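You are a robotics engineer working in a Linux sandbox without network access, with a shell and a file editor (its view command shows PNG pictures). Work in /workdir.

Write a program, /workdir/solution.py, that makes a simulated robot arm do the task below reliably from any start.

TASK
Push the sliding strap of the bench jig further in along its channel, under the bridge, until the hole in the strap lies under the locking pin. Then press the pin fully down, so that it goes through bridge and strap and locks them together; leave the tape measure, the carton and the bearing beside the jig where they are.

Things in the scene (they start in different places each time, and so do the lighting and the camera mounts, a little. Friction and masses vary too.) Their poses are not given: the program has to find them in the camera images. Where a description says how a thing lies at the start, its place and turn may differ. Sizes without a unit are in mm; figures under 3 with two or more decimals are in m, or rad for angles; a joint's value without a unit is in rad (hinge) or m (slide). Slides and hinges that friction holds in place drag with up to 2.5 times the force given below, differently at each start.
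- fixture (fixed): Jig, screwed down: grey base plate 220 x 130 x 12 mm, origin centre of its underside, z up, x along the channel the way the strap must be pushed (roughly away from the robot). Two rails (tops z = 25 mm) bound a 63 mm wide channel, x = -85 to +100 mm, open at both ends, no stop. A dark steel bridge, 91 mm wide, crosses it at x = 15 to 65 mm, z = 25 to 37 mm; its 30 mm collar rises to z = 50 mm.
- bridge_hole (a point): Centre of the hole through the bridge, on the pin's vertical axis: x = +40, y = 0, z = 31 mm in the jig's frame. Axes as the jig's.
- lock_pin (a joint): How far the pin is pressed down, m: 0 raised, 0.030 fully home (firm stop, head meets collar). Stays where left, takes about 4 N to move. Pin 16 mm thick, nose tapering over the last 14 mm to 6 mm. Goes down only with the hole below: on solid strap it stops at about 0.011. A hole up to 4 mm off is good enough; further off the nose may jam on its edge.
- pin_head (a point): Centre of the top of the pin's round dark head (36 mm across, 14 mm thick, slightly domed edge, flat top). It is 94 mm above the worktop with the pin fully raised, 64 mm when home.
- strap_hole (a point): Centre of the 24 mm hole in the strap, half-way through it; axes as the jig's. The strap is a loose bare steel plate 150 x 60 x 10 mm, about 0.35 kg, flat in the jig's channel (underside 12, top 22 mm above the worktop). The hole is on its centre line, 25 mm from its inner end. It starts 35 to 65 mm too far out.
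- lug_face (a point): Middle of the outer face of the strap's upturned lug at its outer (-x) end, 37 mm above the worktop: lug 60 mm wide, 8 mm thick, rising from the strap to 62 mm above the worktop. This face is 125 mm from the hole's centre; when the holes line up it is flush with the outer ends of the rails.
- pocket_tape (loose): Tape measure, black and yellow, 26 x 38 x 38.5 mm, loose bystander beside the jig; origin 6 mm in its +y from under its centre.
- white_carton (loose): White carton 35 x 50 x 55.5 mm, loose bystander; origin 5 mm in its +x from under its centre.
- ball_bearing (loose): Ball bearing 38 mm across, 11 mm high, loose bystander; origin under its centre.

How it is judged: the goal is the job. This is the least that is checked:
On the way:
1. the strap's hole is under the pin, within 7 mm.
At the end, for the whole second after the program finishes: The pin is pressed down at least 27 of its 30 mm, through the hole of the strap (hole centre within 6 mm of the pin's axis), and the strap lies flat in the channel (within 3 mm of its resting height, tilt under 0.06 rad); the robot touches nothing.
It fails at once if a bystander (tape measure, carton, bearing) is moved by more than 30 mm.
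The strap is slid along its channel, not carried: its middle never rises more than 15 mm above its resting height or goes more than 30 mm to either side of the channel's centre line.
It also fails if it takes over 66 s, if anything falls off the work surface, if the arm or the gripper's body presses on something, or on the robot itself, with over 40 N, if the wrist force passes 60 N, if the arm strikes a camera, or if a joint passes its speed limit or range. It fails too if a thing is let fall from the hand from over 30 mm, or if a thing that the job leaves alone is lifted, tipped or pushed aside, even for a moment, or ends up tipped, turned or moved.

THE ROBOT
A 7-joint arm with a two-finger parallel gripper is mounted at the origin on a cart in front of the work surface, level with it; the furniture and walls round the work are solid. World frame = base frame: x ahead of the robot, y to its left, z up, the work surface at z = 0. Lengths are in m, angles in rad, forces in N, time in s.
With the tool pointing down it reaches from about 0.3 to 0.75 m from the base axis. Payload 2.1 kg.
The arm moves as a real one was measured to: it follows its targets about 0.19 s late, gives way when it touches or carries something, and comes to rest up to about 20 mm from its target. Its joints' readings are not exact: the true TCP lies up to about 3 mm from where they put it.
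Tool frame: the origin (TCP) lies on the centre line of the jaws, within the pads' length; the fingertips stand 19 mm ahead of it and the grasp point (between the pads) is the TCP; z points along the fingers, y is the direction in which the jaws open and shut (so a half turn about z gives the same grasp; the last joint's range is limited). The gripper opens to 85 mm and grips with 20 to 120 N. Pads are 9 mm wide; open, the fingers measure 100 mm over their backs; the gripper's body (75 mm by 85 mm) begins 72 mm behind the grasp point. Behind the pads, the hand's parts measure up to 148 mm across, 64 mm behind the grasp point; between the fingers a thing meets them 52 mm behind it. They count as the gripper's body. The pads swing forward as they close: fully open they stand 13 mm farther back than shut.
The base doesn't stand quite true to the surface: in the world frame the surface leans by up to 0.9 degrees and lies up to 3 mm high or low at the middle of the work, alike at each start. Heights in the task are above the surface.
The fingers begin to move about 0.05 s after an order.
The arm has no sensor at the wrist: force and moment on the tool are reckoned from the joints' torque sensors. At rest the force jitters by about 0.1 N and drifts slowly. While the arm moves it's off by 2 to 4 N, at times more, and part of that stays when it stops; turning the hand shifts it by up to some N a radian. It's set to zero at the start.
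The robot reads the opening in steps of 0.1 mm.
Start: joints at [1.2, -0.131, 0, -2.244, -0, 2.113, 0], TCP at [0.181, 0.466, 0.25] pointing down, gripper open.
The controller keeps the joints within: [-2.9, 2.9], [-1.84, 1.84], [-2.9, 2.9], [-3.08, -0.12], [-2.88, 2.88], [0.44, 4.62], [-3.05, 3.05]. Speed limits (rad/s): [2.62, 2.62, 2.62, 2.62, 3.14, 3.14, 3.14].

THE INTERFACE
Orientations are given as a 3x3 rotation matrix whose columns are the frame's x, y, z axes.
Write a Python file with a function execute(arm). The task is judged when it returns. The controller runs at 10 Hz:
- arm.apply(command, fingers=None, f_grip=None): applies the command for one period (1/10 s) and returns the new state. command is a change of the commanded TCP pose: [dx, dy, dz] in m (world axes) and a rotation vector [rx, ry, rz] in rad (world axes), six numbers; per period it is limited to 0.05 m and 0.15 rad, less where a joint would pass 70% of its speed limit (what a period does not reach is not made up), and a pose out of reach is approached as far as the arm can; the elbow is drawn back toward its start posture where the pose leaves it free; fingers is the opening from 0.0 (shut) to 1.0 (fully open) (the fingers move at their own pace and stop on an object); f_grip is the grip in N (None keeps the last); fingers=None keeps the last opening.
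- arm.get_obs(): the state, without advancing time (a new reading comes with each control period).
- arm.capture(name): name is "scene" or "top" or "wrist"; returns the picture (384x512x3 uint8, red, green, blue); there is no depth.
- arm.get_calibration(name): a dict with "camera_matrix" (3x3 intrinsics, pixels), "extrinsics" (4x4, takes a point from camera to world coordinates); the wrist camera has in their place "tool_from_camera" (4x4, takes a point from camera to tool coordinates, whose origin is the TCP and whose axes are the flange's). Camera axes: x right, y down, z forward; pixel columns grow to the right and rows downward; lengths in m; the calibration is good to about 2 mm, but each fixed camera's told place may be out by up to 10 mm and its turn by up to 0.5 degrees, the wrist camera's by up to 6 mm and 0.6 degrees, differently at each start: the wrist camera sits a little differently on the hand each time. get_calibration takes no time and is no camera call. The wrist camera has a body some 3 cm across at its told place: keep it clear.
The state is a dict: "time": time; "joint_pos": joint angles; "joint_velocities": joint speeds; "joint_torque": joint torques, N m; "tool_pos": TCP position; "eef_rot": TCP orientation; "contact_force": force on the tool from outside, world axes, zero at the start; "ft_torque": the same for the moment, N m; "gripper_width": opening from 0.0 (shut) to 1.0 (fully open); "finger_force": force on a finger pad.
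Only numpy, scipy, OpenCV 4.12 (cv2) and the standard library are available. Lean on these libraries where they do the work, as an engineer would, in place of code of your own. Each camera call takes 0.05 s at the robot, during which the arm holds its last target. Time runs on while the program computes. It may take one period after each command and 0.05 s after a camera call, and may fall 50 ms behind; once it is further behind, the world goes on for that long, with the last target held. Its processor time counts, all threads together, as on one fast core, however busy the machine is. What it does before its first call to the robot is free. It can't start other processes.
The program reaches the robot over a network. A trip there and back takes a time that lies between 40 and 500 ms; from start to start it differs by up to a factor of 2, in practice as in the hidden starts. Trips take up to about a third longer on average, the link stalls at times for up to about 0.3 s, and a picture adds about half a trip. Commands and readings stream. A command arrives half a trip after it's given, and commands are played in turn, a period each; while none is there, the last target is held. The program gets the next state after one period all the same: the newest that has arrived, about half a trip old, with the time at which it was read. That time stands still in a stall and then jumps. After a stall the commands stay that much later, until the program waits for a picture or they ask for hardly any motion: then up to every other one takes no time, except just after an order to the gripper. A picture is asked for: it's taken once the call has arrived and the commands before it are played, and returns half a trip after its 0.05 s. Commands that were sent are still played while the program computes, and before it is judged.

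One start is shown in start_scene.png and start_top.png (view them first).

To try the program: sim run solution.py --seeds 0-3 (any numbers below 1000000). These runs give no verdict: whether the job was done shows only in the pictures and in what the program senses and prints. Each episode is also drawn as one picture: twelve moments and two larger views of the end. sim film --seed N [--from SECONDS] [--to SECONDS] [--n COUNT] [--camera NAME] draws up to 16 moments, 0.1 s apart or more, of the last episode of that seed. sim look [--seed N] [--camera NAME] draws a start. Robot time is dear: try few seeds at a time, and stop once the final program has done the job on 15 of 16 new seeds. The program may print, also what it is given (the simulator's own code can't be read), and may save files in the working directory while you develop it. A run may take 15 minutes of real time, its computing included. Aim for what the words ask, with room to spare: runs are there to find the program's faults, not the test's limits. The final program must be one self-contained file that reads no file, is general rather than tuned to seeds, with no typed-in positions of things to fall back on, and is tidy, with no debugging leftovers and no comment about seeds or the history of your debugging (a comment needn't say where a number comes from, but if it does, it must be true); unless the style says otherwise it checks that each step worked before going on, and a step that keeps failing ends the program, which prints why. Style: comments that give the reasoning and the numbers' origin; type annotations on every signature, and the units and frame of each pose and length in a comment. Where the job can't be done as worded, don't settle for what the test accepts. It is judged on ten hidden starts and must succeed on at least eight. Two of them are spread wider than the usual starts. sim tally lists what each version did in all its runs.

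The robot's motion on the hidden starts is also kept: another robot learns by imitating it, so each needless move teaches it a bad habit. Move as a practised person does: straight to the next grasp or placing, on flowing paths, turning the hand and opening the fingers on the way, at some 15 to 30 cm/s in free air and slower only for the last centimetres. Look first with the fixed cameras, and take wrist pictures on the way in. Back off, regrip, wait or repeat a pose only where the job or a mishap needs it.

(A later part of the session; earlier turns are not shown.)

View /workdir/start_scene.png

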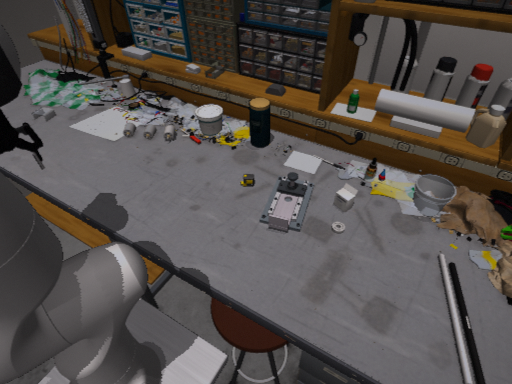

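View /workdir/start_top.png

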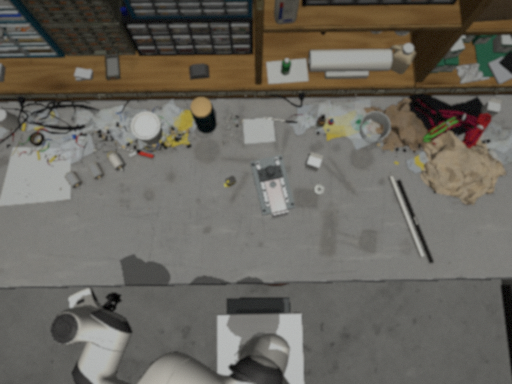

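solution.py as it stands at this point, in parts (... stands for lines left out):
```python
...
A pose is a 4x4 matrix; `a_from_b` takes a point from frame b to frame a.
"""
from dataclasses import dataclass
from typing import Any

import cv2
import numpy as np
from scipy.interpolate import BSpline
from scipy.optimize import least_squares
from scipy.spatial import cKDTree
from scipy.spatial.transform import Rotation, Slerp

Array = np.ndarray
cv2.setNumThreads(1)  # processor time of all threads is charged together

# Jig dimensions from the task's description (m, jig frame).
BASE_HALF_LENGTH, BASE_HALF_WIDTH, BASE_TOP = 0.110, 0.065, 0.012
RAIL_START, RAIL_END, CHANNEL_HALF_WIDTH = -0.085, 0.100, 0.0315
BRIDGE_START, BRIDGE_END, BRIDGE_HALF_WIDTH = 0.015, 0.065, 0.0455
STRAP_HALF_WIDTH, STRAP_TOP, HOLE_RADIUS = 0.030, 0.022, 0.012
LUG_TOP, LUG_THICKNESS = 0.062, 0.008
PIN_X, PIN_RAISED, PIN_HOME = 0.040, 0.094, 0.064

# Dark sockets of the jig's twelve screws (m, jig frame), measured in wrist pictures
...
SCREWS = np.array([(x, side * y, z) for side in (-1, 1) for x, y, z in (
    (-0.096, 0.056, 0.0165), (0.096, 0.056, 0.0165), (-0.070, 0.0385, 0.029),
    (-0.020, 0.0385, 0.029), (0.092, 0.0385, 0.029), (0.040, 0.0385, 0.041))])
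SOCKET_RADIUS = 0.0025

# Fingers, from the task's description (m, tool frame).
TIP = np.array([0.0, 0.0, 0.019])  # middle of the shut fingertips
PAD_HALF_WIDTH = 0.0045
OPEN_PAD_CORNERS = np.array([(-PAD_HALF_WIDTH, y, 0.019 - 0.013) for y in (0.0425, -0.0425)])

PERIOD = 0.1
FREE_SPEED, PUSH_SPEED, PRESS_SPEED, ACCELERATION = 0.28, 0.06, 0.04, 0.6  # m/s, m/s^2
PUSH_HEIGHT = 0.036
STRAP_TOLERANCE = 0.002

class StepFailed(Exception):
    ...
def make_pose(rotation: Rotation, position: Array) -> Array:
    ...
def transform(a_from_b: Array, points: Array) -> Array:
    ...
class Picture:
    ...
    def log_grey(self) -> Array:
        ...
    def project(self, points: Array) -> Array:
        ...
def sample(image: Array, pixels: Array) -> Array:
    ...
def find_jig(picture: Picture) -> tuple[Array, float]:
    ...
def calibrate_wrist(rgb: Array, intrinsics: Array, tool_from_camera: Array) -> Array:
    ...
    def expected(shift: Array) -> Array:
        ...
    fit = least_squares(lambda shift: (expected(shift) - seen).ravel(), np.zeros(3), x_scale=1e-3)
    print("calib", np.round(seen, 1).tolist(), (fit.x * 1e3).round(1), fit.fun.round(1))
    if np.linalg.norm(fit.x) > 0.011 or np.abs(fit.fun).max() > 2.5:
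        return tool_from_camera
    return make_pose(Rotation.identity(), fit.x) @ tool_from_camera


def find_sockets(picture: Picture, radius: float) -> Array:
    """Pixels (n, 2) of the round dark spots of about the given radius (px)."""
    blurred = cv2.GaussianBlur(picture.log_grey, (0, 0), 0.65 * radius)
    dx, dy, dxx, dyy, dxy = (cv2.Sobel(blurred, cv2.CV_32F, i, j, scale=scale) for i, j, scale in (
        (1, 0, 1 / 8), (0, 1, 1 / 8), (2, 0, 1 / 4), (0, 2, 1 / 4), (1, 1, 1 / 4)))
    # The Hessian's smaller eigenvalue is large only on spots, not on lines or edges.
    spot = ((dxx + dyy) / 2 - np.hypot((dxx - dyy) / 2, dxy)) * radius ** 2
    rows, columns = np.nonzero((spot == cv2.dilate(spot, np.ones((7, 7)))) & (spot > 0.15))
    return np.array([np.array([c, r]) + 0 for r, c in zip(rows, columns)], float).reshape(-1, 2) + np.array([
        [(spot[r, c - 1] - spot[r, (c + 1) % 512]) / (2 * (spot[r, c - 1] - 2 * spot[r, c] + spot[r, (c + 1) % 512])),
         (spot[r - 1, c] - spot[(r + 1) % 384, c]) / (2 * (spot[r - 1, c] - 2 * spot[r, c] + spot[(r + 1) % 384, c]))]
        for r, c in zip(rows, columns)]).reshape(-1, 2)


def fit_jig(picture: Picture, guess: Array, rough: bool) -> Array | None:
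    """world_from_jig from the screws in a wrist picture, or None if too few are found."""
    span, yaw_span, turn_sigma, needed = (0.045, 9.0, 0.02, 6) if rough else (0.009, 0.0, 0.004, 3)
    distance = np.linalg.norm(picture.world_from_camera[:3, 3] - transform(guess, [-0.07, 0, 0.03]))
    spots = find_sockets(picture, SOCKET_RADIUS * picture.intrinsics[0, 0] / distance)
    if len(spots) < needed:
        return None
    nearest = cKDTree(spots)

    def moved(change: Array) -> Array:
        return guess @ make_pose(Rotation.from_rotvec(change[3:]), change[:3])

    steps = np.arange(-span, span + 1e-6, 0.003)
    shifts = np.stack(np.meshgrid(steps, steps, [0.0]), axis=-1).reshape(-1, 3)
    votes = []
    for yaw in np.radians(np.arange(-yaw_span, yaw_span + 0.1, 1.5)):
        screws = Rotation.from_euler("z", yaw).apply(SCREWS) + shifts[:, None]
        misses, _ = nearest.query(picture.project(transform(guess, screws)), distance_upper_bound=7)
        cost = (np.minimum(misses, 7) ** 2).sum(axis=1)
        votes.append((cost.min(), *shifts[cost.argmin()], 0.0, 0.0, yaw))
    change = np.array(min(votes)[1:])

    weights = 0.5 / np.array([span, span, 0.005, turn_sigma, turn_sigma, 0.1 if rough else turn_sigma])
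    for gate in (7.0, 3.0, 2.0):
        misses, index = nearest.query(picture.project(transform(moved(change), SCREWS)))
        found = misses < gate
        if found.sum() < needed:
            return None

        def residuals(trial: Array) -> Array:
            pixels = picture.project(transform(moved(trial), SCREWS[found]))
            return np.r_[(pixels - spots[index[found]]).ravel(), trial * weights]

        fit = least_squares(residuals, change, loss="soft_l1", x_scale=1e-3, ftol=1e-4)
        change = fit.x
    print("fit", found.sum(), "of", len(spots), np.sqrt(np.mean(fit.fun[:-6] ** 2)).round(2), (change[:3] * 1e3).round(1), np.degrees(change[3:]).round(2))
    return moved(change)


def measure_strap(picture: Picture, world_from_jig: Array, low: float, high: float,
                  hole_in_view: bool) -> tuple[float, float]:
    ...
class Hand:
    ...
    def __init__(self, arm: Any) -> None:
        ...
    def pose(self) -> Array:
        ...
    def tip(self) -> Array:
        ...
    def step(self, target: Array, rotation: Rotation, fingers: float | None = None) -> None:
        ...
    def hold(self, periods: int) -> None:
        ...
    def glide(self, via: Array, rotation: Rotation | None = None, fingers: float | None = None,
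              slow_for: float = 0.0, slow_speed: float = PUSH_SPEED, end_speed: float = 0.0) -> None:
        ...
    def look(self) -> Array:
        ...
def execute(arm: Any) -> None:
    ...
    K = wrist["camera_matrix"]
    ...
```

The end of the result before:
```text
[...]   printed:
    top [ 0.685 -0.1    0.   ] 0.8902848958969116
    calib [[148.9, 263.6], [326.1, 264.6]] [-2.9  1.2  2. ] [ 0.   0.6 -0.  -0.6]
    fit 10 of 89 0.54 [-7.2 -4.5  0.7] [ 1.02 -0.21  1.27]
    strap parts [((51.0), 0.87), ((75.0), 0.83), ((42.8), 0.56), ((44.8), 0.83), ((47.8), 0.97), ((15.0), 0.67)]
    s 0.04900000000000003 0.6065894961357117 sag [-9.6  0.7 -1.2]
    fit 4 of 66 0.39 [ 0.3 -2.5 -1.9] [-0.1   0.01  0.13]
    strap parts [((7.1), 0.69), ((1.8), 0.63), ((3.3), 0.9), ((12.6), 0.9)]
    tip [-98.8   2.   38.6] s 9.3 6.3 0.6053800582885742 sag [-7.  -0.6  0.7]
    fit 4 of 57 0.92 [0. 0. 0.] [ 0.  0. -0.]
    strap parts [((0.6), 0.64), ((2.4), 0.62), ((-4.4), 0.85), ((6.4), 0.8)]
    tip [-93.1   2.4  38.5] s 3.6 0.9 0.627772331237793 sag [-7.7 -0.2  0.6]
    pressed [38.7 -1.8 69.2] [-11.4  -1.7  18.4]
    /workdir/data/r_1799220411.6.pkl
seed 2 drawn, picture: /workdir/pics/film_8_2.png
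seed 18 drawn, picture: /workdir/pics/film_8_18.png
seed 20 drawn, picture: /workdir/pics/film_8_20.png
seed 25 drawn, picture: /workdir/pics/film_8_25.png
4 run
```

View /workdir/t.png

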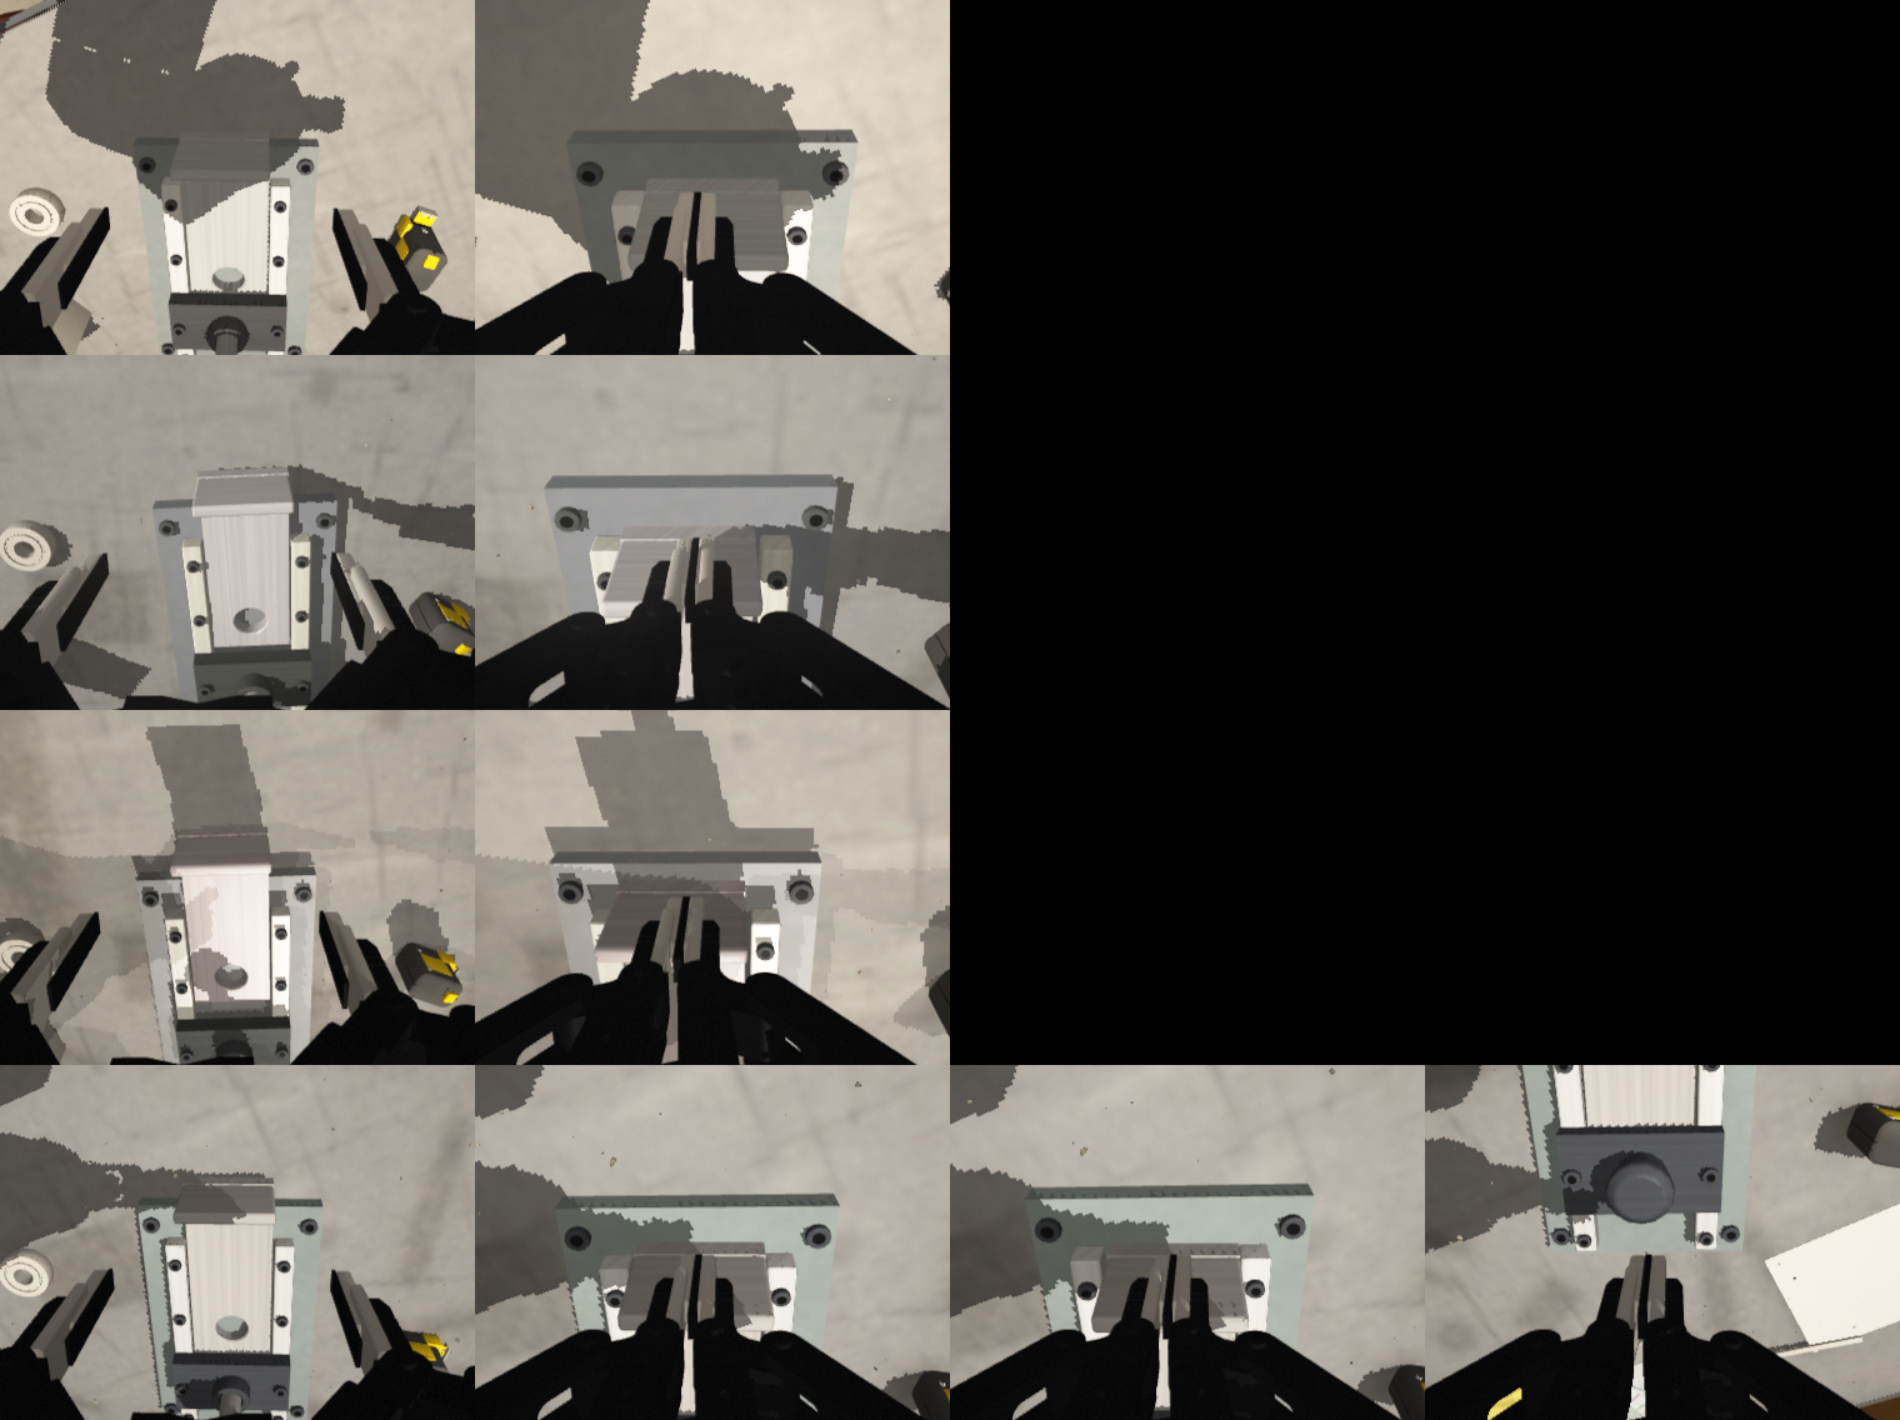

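```bash
cd /workdir; cat > dbg.py <<'E'
import pickle,glob
from solution import *
out=[]
for f in sorted(glob.glob('data/r_*')):
    d=pickle.load(open(f,'rb'));K=d['cal']['wrist']['camera_matrix'];c=d['cal']['top']
    J,_=find_jig(Picture(d['pics'][0][1],c['camera_matrix'],c['extrinsics']))
    tfc=calibrate_wrist(d['pics'][1][1],K,d['cal']['wrist']['tool_from_camera'])
    P=[Picture(im,K,make_pose(Rotation.from_matrix(o['eef_rot']),o['tool_pos'])@tfc) for _,im,o,_ in d['pics'][1:]]
    J=fit_jig(P[0],J,True);p=P[1]
    print(d['cal']['wrist']['tool_from_camera'][:3,3],K[0,0], 'tip px',Picture(0,K,tfc).project(TIP-[.0045,0,0]))
    im=cv2.resize(p.rgb[150:330,90:390],None,fx=3,fy=3);g=lambda u:tuple(int(v) for v in (u-[90,150]+.5)*3)
    for u in find_sockets(p,4.3): cv2.circle(im,g(u),3,(255,0,0),-1)
    for u in p.project(transform(J,SCREWS)): cv2.circle(im,g(u),3,(0,255,0),-1)
    cv2.circle(im,g(Picture(0,K,tfc).project(TIP-[.0045,0,0])),3,(0,255,255),-1)
    out.append(im)
out.append(out[0]*0)
cv2.imwrite('t.png',np.vstack([np.hstack(out[i:i+2]) for i in(0,2,4)])[...,::-1])
E
python3 dbg.py
```

View /workdir/t.png

```text
calib [[136.9, 262.6], [316.1, 261.9]] [-1.1 -3.9  3.5] [-0.  -0.3  0.   0.3]
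fit 8 of 74 0.19 [  7.7 -15.3   0.2] [-0.83 -0.74 -1.31]
[-0.08504691 -0.01032447 -0.152151  ] 362.43435525408336 tip px [228.52699063 250.10468536]
calib [[144.9, 266.1], [327.9, 267.1]] [-1.4  1.   7.2] [ 0.   0.6 -0.  -0.6]
fit 10 of 103 0.32 [ 2.7 -7.4 -2.5] [ 0.29 -0.41  0.46]
[-0.08504322 -0.01031858 -0.1521504 ] 362.43435525408336 tip px [237.76307386 253.94228941]
calib [[144.1, 258.9], [326.1, 258.1]] [1.8 0.3 5.3] [-0.  -0.3  0.   0.3]
fit 8 of 82 0.21 [ 3.7 16.   0.2] [-0.08 -1.12  2.27]
[-0.08504733 -0.01032383 -0.15215282] 362.43435525408336 tip px [236.59142853 246.43737067]
calib [[137.1, 262.1], [316.9, 261.1]] [-0.6 -3.6  3.8] [-0.  -0.4  0.   0.4]
fit 7 of 83 0.47 [3.8 2.9 2.3] [-1.65  1.85  0.14]
[-0.08504492 -0.01032541 -0.15214525] 362.43435525408336 tip px [228.9984975  249.49032945]
calib [[148.9, 263.6], [326.1, 264.6]] [-2.9  1.2  2. ] [ 0.   0.6 -0.  -0.6]
fit 10 of 89 0.54 [-7.2 -4.5  0.7] [ 1.02 -0.21  1.27]
[-0.08504359 -0.01031808 -0.15215191] 362.43435525408336 tip px [238.77208049 251.98095272]
```

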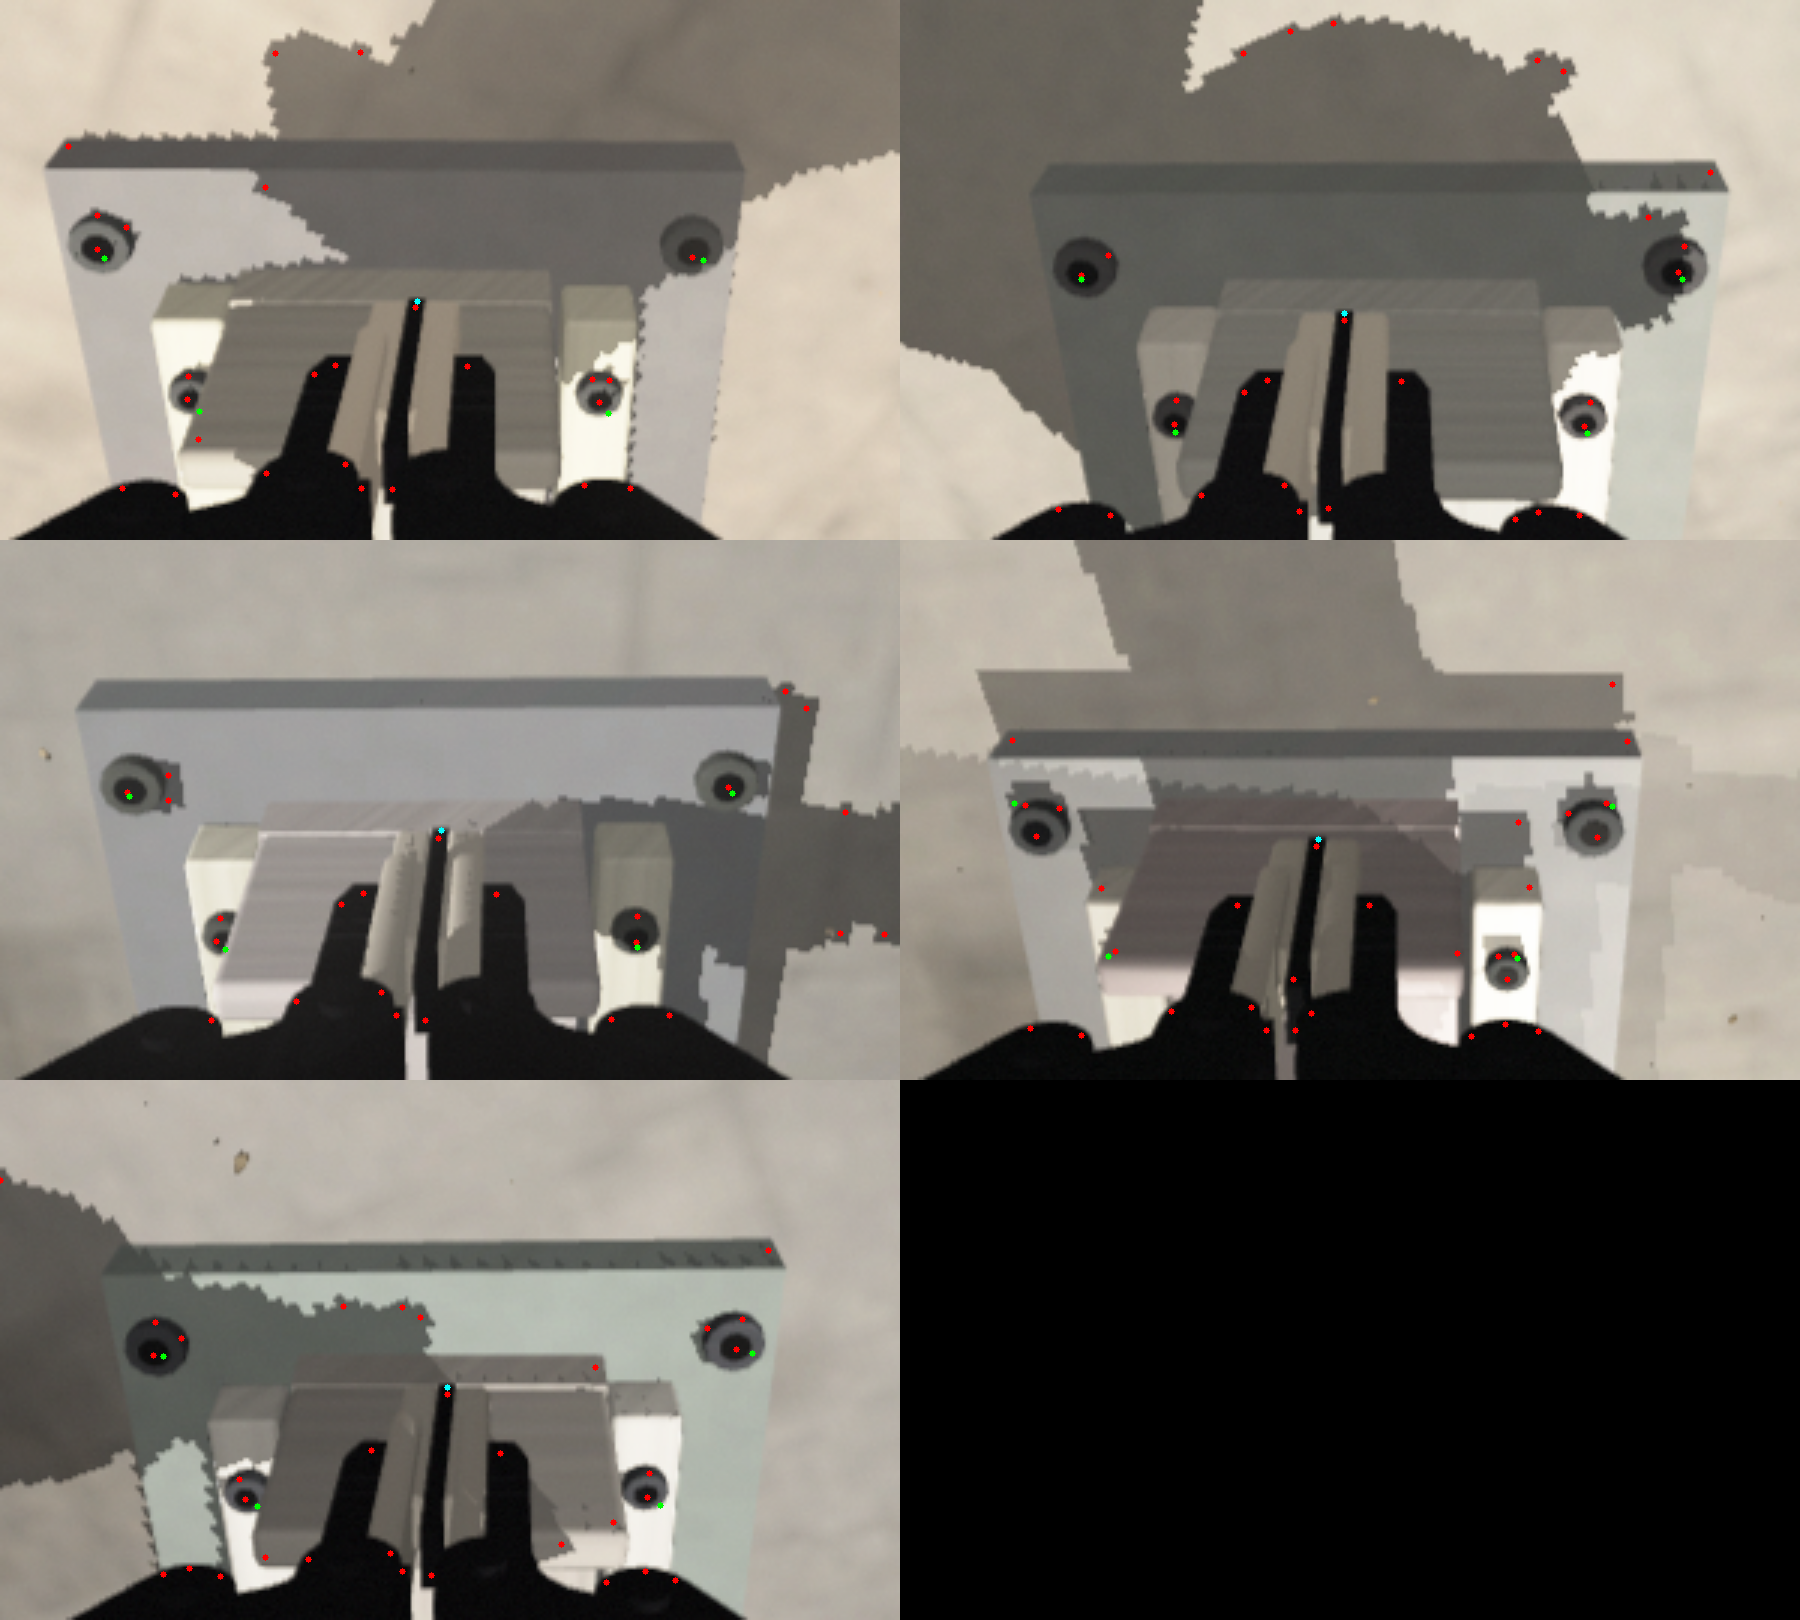

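```bash
cd /workdir; python3 - <<'E'
s=open('solution.py').read()
a=s.index('def find_sockets');b=s.index('def fit_jig')
s=s[:a]+'''def find_sockets(picture: Picture, world_from_jig: Array) -> Array:
    """Pixels (n, 2) of the screw sockets: spots darker than all of a ring around them."""
    cell, ring_radius = 0.0005, 7  # m per cell; cells (3.5 mm lies on the screw's head)
    xs, ys = np.arange(-0.150, 0.150, cell), np.arange(-0.105, 0.105, cell)
    # Seen straight down on the rails' plane, every socket is round and about equally large.
    plan = np.stack(np.broadcast_arrays(xs[None, :], ys[:, None], RAIL_TOP), axis=-1)
    pixels = picture.project(transform(world_from_jig, plan))
    view = sample(picture.log_grey, pixels)
    ring = cv2.circle(np.zeros((2 * ring_radius + 1,) * 2, np.uint8), (ring_radius,) * 2, ring_radius, 1)
    darkest_on_ring = cv2.erode(cv2.GaussianBlur(view, (0, 0), 1.0), ring)
    depth = darkest_on_ring - cv2.GaussianBlur(view, (0, 0), 2.0)
    count, labels = cv2.connectedComponents((depth > 0.12).astype(np.uint8))
    centres = ndimage.center_of_mass(depth, labels, range(1, count))
    return sample(pixels.astype(np.float32), np.reshape(centres, (-1, 1, 2))[..., ::-1])[:, 0]


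'''+s[b:]
s=s.replace("from scipy.interpolate","from scipy import ndimage\nfrom scipy.interpolate")
s=s.replace("RAIL_START, RAIL_END, CHANNEL_HALF_WIDTH = -0.085, 0.100, 0.0315","RAIL_START, RAIL_END, RAIL_TOP, CHANNEL_HALF_WIDTH = -0.085, 0.100, 0.025, 0.0315")
s=s.replace('''    distance = np.linalg.norm(picture.world_from_camera[:3, 3] - transform(guess, [-0.07, 0, 0.03]))
    spots = find_sockets(picture, SOCKET_RADIUS * picture.intrinsics[0, 0] / distance)
''','''    spots = find_sockets(picture, guess)
''').replace("(0.0425, -0.0425)","(0.0434, -0.0434)")
open('solution.py','w').write(s)
E
cat > dbg.py <<'E'
import pickle,glob,sys,time
from solution import *
out=[]
for f in sorted(glob.glob('data/r_*')):
    d=pickle.load(open(f,'rb'));K=d['cal']['wrist']['camera_matrix'];c=d['cal']['top']
    J,_=find_jig(Picture(d['pics'][0][1],c['camera_matrix'],c['extrinsics']))
    tfc=calibrate_wrist(d['pics'][1][1],K,d['cal']['wrist']['tool_from_camera'])
    P=[Picture(im,K,make_pose(Rotation.from_matrix(o['eef_rot']),o['tool_pos'])@tfc) for _,im,o,_ in d['pics'][1:]]
    for i in(0,1):
        p=P[i];t=time.time();S=find_sockets(p,J);t=time.time()-t;J2=fit_jig(p,J,i==0);J=J if J2 is None else J2
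        im=cv2.resize(p.rgb[170:384,90:390],None,fx=2,fy=2);g=lambda u:tuple(int(v) for v in (u-[90,170]+.5)*2)
        for u in S: cv2.circle(im,g(u),2,(255,0,0),-1)
        for u in p.project(transform(J,SCREWS)): cv2.circle(im,g(u),9,(0,255,0),1)
        out.append(im)
print(t)
out+=[out[0]*0]*2
cv2.imwrite('t.png',np.vstack([np.hstack(out[i:i+3]) for i in(0,3,6,9)])[...,::-1])
E
python3 dbg.py
```

View /workdir/t.png

```text
calib [[136.9, 262.6], [316.1, 261.9]] [-2.8 -4.2  0.2] [-0.  -0.3  0.   0.3]
fit 8 of 9 0.21 [  5.3 -15.1   3.1] [-0.92 -0.79 -1.37]
fit 4 of 5 0.41 [-1.1 -1.7 -1.7] [ 0.01 -0.   -0.01]
calib [[144.9, 266.1], [327.9, 267.1]] [-3.1  0.8  4. ] [ 0.   0.6 -0.  -0.6]
fit 9 of 9 0.23 [ 1.2 -7.1 -0.4] [ 0.37 -0.79  0.49]
calib [[144.1, 258.9], [326.1, 258.1]] [0.1 0.1 2.1] [-0.  -0.3  0.   0.3]
fit 8 of 9 0.2 [ 2.  16.3  2.7] [-0.41 -1.37  2.12]
fit 4 of 4 0.8 [-1.  -0.8 -0.7] [ 0.03  0.   -0.05]
calib [[137.1, 262.1], [316.9, 261.1]] [-2.3 -3.9  0.5] [-0.  -0.4  0.   0.4]
fit 8 of 9 0.17 [14.8  4.5  0.5] [-0.68 -0.66  1.22]
fit 3 of 3 0.57 [0. 0. 0.] [ 0.  0. -0.]
calib [[148.9, 263.6], [326.1, 264.6]] [-4.6  1.  -1.3] [ 0.   0.6 -0.  -0.6]
fit 9 of 10 0.23 [-9.2 -4.7  3.6] [ 0.36 -0.78  1.13]
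fit 4 of 6 0.3 [ 0.3 -2.5 -1.8] [ 0.01  0.01 -0.01]
0.03708052635192871
```

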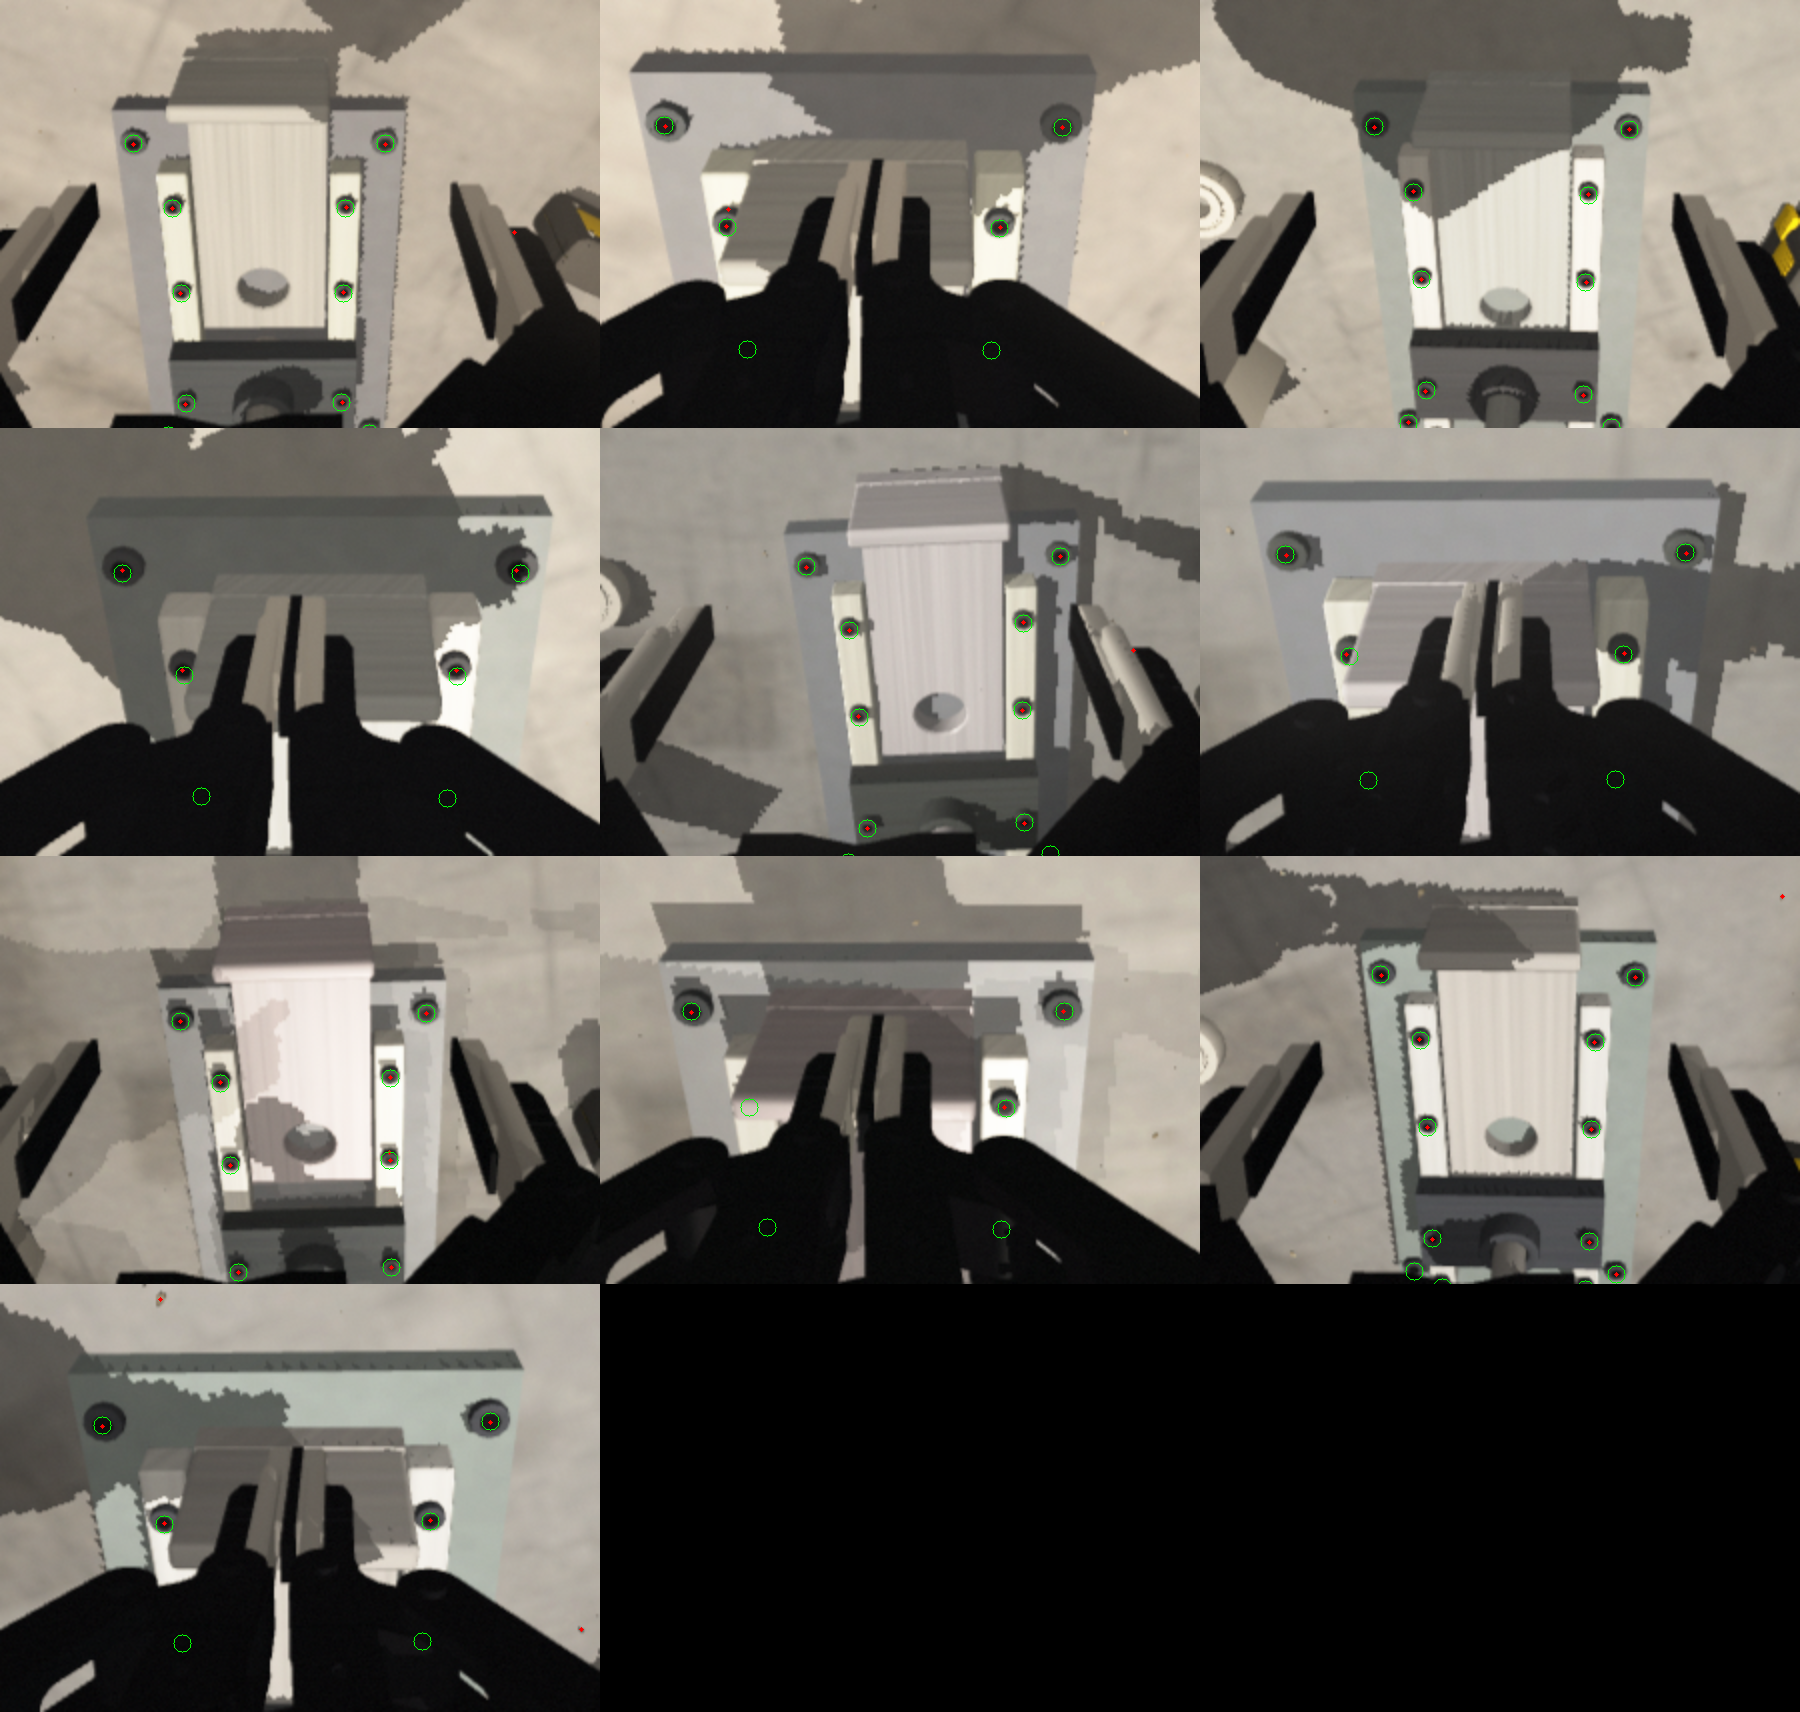

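```bash
cd /workdir; python3 - <<'E'
s=open('solution.py').read()
s=s.replace('''        fit = least_squares(residuals, change, loss="soft_l1", x_scale=1e-3, ftol=1e-4)
        change = fit.x''','''        fit = least_squares(residuals, np.zeros(6), loss="soft_l1", f_scale=0.7, x_scale=1e-3, ftol=1e-4)
        change = change + fit.x''').replace("def residuals(trial: Array) -> Array:\n","def residuals(step: Array) -> Array:\n            trial = change + step\n")
open('solution.py','w').write(s)
E
cat > ba.py <<'E'
import pickle,glob
from solution import *
import solution
items=[]
def mk(im,o,K,tfc): return Picture(im,K,make_pose(Rotation.from_matrix(o['eef_rot']),o['tool_pos'])@tfc)
for f in sorted(glob.glob('data/r_*')):
    d=pickle.load(open(f,'rb'));K=d['cal']['wrist']['camera_matrix'];c=d['cal']['top']
    J,_=find_jig(Picture(d['pics'][0][1],c['camera_matrix'],c['extrinsics']))
    tfc=calibrate_wrist(d['pics'][1][1],K,d['cal']['wrist']['tool_from_camera'])
    for i,(_,im,o,_) in enumerate(d['pics'][1:]):
        p=mk(im,o,K,tfc);J2=fit_jig(p,J,i in(0,3))
        if J2 is not None: J=J2;items.append((p,J))
d=pickle.load(open(glob.glob('data/p1_*')[0],'rb'));tfc=calibrate_wrist(d['pics'][0][0],K,d['cw']['tool_from_camera'])
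for i in(0,5):
    p=mk(*d['pics'][i][:2],K,tfc);items.append((p,fit_jig(p,items[0][1],True)))
E_=[((-110,-63,12),(-110,63,12))]
for s in(-1,1): E_+=[((-108,65*s,12),(108,65*s,12)),((-85,33*s,25),(-85,44*s,25)),((-83,45.5*s,25),(10,45.5*s,25)),((-83,31.5*s,25),(10,31.5*s,25)),((17,45.5*s,37),(63,45.5*s,37)),((15,20*s,37),(15,44*s,37)),((65,25*s,37),(65,44*s,37))]
obs=[]
for p,J in items:
    g=cv2.GaussianBlur(p.rgb.astype(np.float32),(0,0),.6);X=[];U=[];N=[]
    for a,b in E_:
        a,b=np.array(a)/1e3,np.array(b)/1e3;P=a+(b-a)*np.linspace(0,1,12)[:,None];u=p.project(transform(J,P));t=u[-1]-u[0];n=np.array([-t[1],t[0]])/np.hypot(*t)
        k=np.arange(-3,3.01,.1);pr=sample(g,u[:,None]+k[None,:,None]*n);gr=np.linalg.norm(pr[:,10:]-pr[:,:-10],axis=-1)
        for i in range(12):
            j=gr[i].argmax()
            if gr[i,j]>12 and 3<j<47 and pr[i].mean(-1).min()>25 and 2<u[i,1]<381: X.append(P[i]);U.append(u[i]+n*k[j+5]);N.append(n)
    S=find_sockets(p,J);m,ix=cKDTree(S).query(p.project(transform(J,SCREWS)))
    obs.append((np.array(X),np.array(U),np.array(N),m<2.5,S[ix]))
def scr(v): 
    h=np.array([(-v[0],v[1],v[2]),(v[0],v[1],v[2]),(v[3],v[6],v[7]),(v[4],v[6],v[7]),(v[5],v[6],v[7]),(v[8],v[6],v[9])])/1e3
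    return np.vstack([h*[1,-1,1],h])
v0=np.array([96,56,16.5,-70,-20,92,38.5,29,40,41.])
def res(z):
    r=[];S=scr(v0+z[:10])
    for (p,J),(X,U,N,m,su),c in zip(items,obs,z[10:].reshape(-1,6)):
        T=J@make_pose(Rotation.from_rotvec(c[3:]/200),c[:3]/1e3)
        r+=[((p.project(transform(T,X))-U)*N).sum(1),2*(p.project(transform(T,S[m]))-su[m]).ravel(),c[3:]*.3]
    return np.concatenate(r)
r=least_squares(res,np.zeros(10+6*len(items)),loss='cauchy',f_scale=.4,max_nfev=40)
print((v0+r.x[:10]).round(2),np.median(abs(r.fun)));print(r.x[10:].reshape(-1,6).round(1))
E
python3 ba.py
```

```text
calib [[136.9, 262.6], [316.1, 261.9]] [-2.8 -4.2  0.2] [-0.  -0.3  0.   0.3]
fit 8 of 9 0.21 [  5.3 -15.1   3.1] [-0.92 -0.79 -1.37]
fit 4 of 5 0.42 [-1.  -1.8 -1.7] [ 0.01  0.   -0.02]
fit 4 of 4 0.36 [0.3 0.1 0.3] [-0.03  0.02  0.03]
fit 9 of 10 0.34 [-2.2 -2.6  1.2] [-0.11  1.17 -0.13]
calib [[144.9, 266.1], [327.9, 267.1]] [-3.1  0.8  4. ] [ 0.   0.6 -0.  -0.6]
fit 9 of 9 0.23 [ 1.2 -7.1 -0.4] [ 0.37 -0.78  0.49]
fit 4 of 4 0.36 [-0.3 -0.4 -1.5] [-0.05 -0.    0.06]
calib [[144.1, 258.9], [326.1, 258.1]] [0.1 0.1 2.1] [-0.  -0.3  0.   0.3]
fit 8 of 9 0.2 [ 2.  16.3  2.7] [-0.4  -1.38  2.12]
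fit 4 of 4 0.82 [-1.  -0.8 -0.8] [ 0.02  0.01 -0.04]
calib [[137.1, 262.1], [316.9, 261.1]] [-2.3 -3.9  0.5] [-0.  -0.4  0.   0.4]
fit 8 of 9 0.17 [14.8  4.5  0.5] [-0.68 -0.66  1.22]
fit 3 of 3 0.19 [ 0.4 -0.3 -0.8] [-0.05  0.01  0.06]
calib [[148.9, 263.6], [326.1, 264.6]] [-4.6  1.  -1.3] [ 0.   0.6 -0.  -0.6]
fit 9 of 10 0.23 [-9.2 -4.7  3.6] [ 0.36 -0.78  1.13]
fit 4 of 6 0.3 [ 0.3 -2.5 -1.8] [ 0.01  0.01 -0.01]
fit 4 of 6 0.46 [-0.1 -0.6  0.8] [ 0.05  0.01 -0.07]
fit 10 of 11 0.4 [-1.5 -1.8  1. ] [-0.11  0.79  0.02]
calib [[136.9, 262.6], [316.1, 261.9]] [-2.8 -4.2  0.2] [-0.  -0.3  0.   0.3]
fit 12 of 13 0.23 [-1.4 -2.4 -0.7] [-0.18  0.38 -0.1 ]
fit 12 of 13 0.58 [-1.1 -4.8 -1.9] [-0.25  0.34 -0.19]
[ 94.79  56.04  16.49 -70.07 -20.04  89.78  38.55  29.63  40.11  41.3 ] 0.24692777536525018
[[-0.6  0.2  0.4  0.9 -1.1  0.4]
 [-1.   0.1  0.2  0.4 -0.4 -0. ]
 [-1.2  0.4  0.7 -0.3 -0.3  0.3]
 [ 1.  -0.  -1.   0.1 -4.9  0.2]
 [-0.5  0.1  0.2  0.3 -2.1  0.2]
 [-0.8  0.6 -0.5  2.7  0.1  1.1]
 [-0.3 -0.2 -0.1 -0.4 -1.2  0.1]
 [-0.7  0.1 -0.8 -0.1  0.9  0. ]
 [-0.  -0.  -0.1 -0.1  0.2 -0.1]
 [-0.7 -0.1  0.3  0.   0.2 -0.3]
 [-0.3  0.  -0.1  0.8 -2.3 -0.1]
 [-0.3 -0.3 -1.2 -0.1  0.1 -0.3]
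 [-0.6 -0.1 -0.4 -0.4  0.2 -0.1]
 [ 0.9 -0.1 -1.  -0.2 -4.6  0.4]
 [-0.3  0.1  0.5  0.5 -1.9  0.5]
 [ 0.3  0.   0.5  0.1 -3.   0.3]]
```

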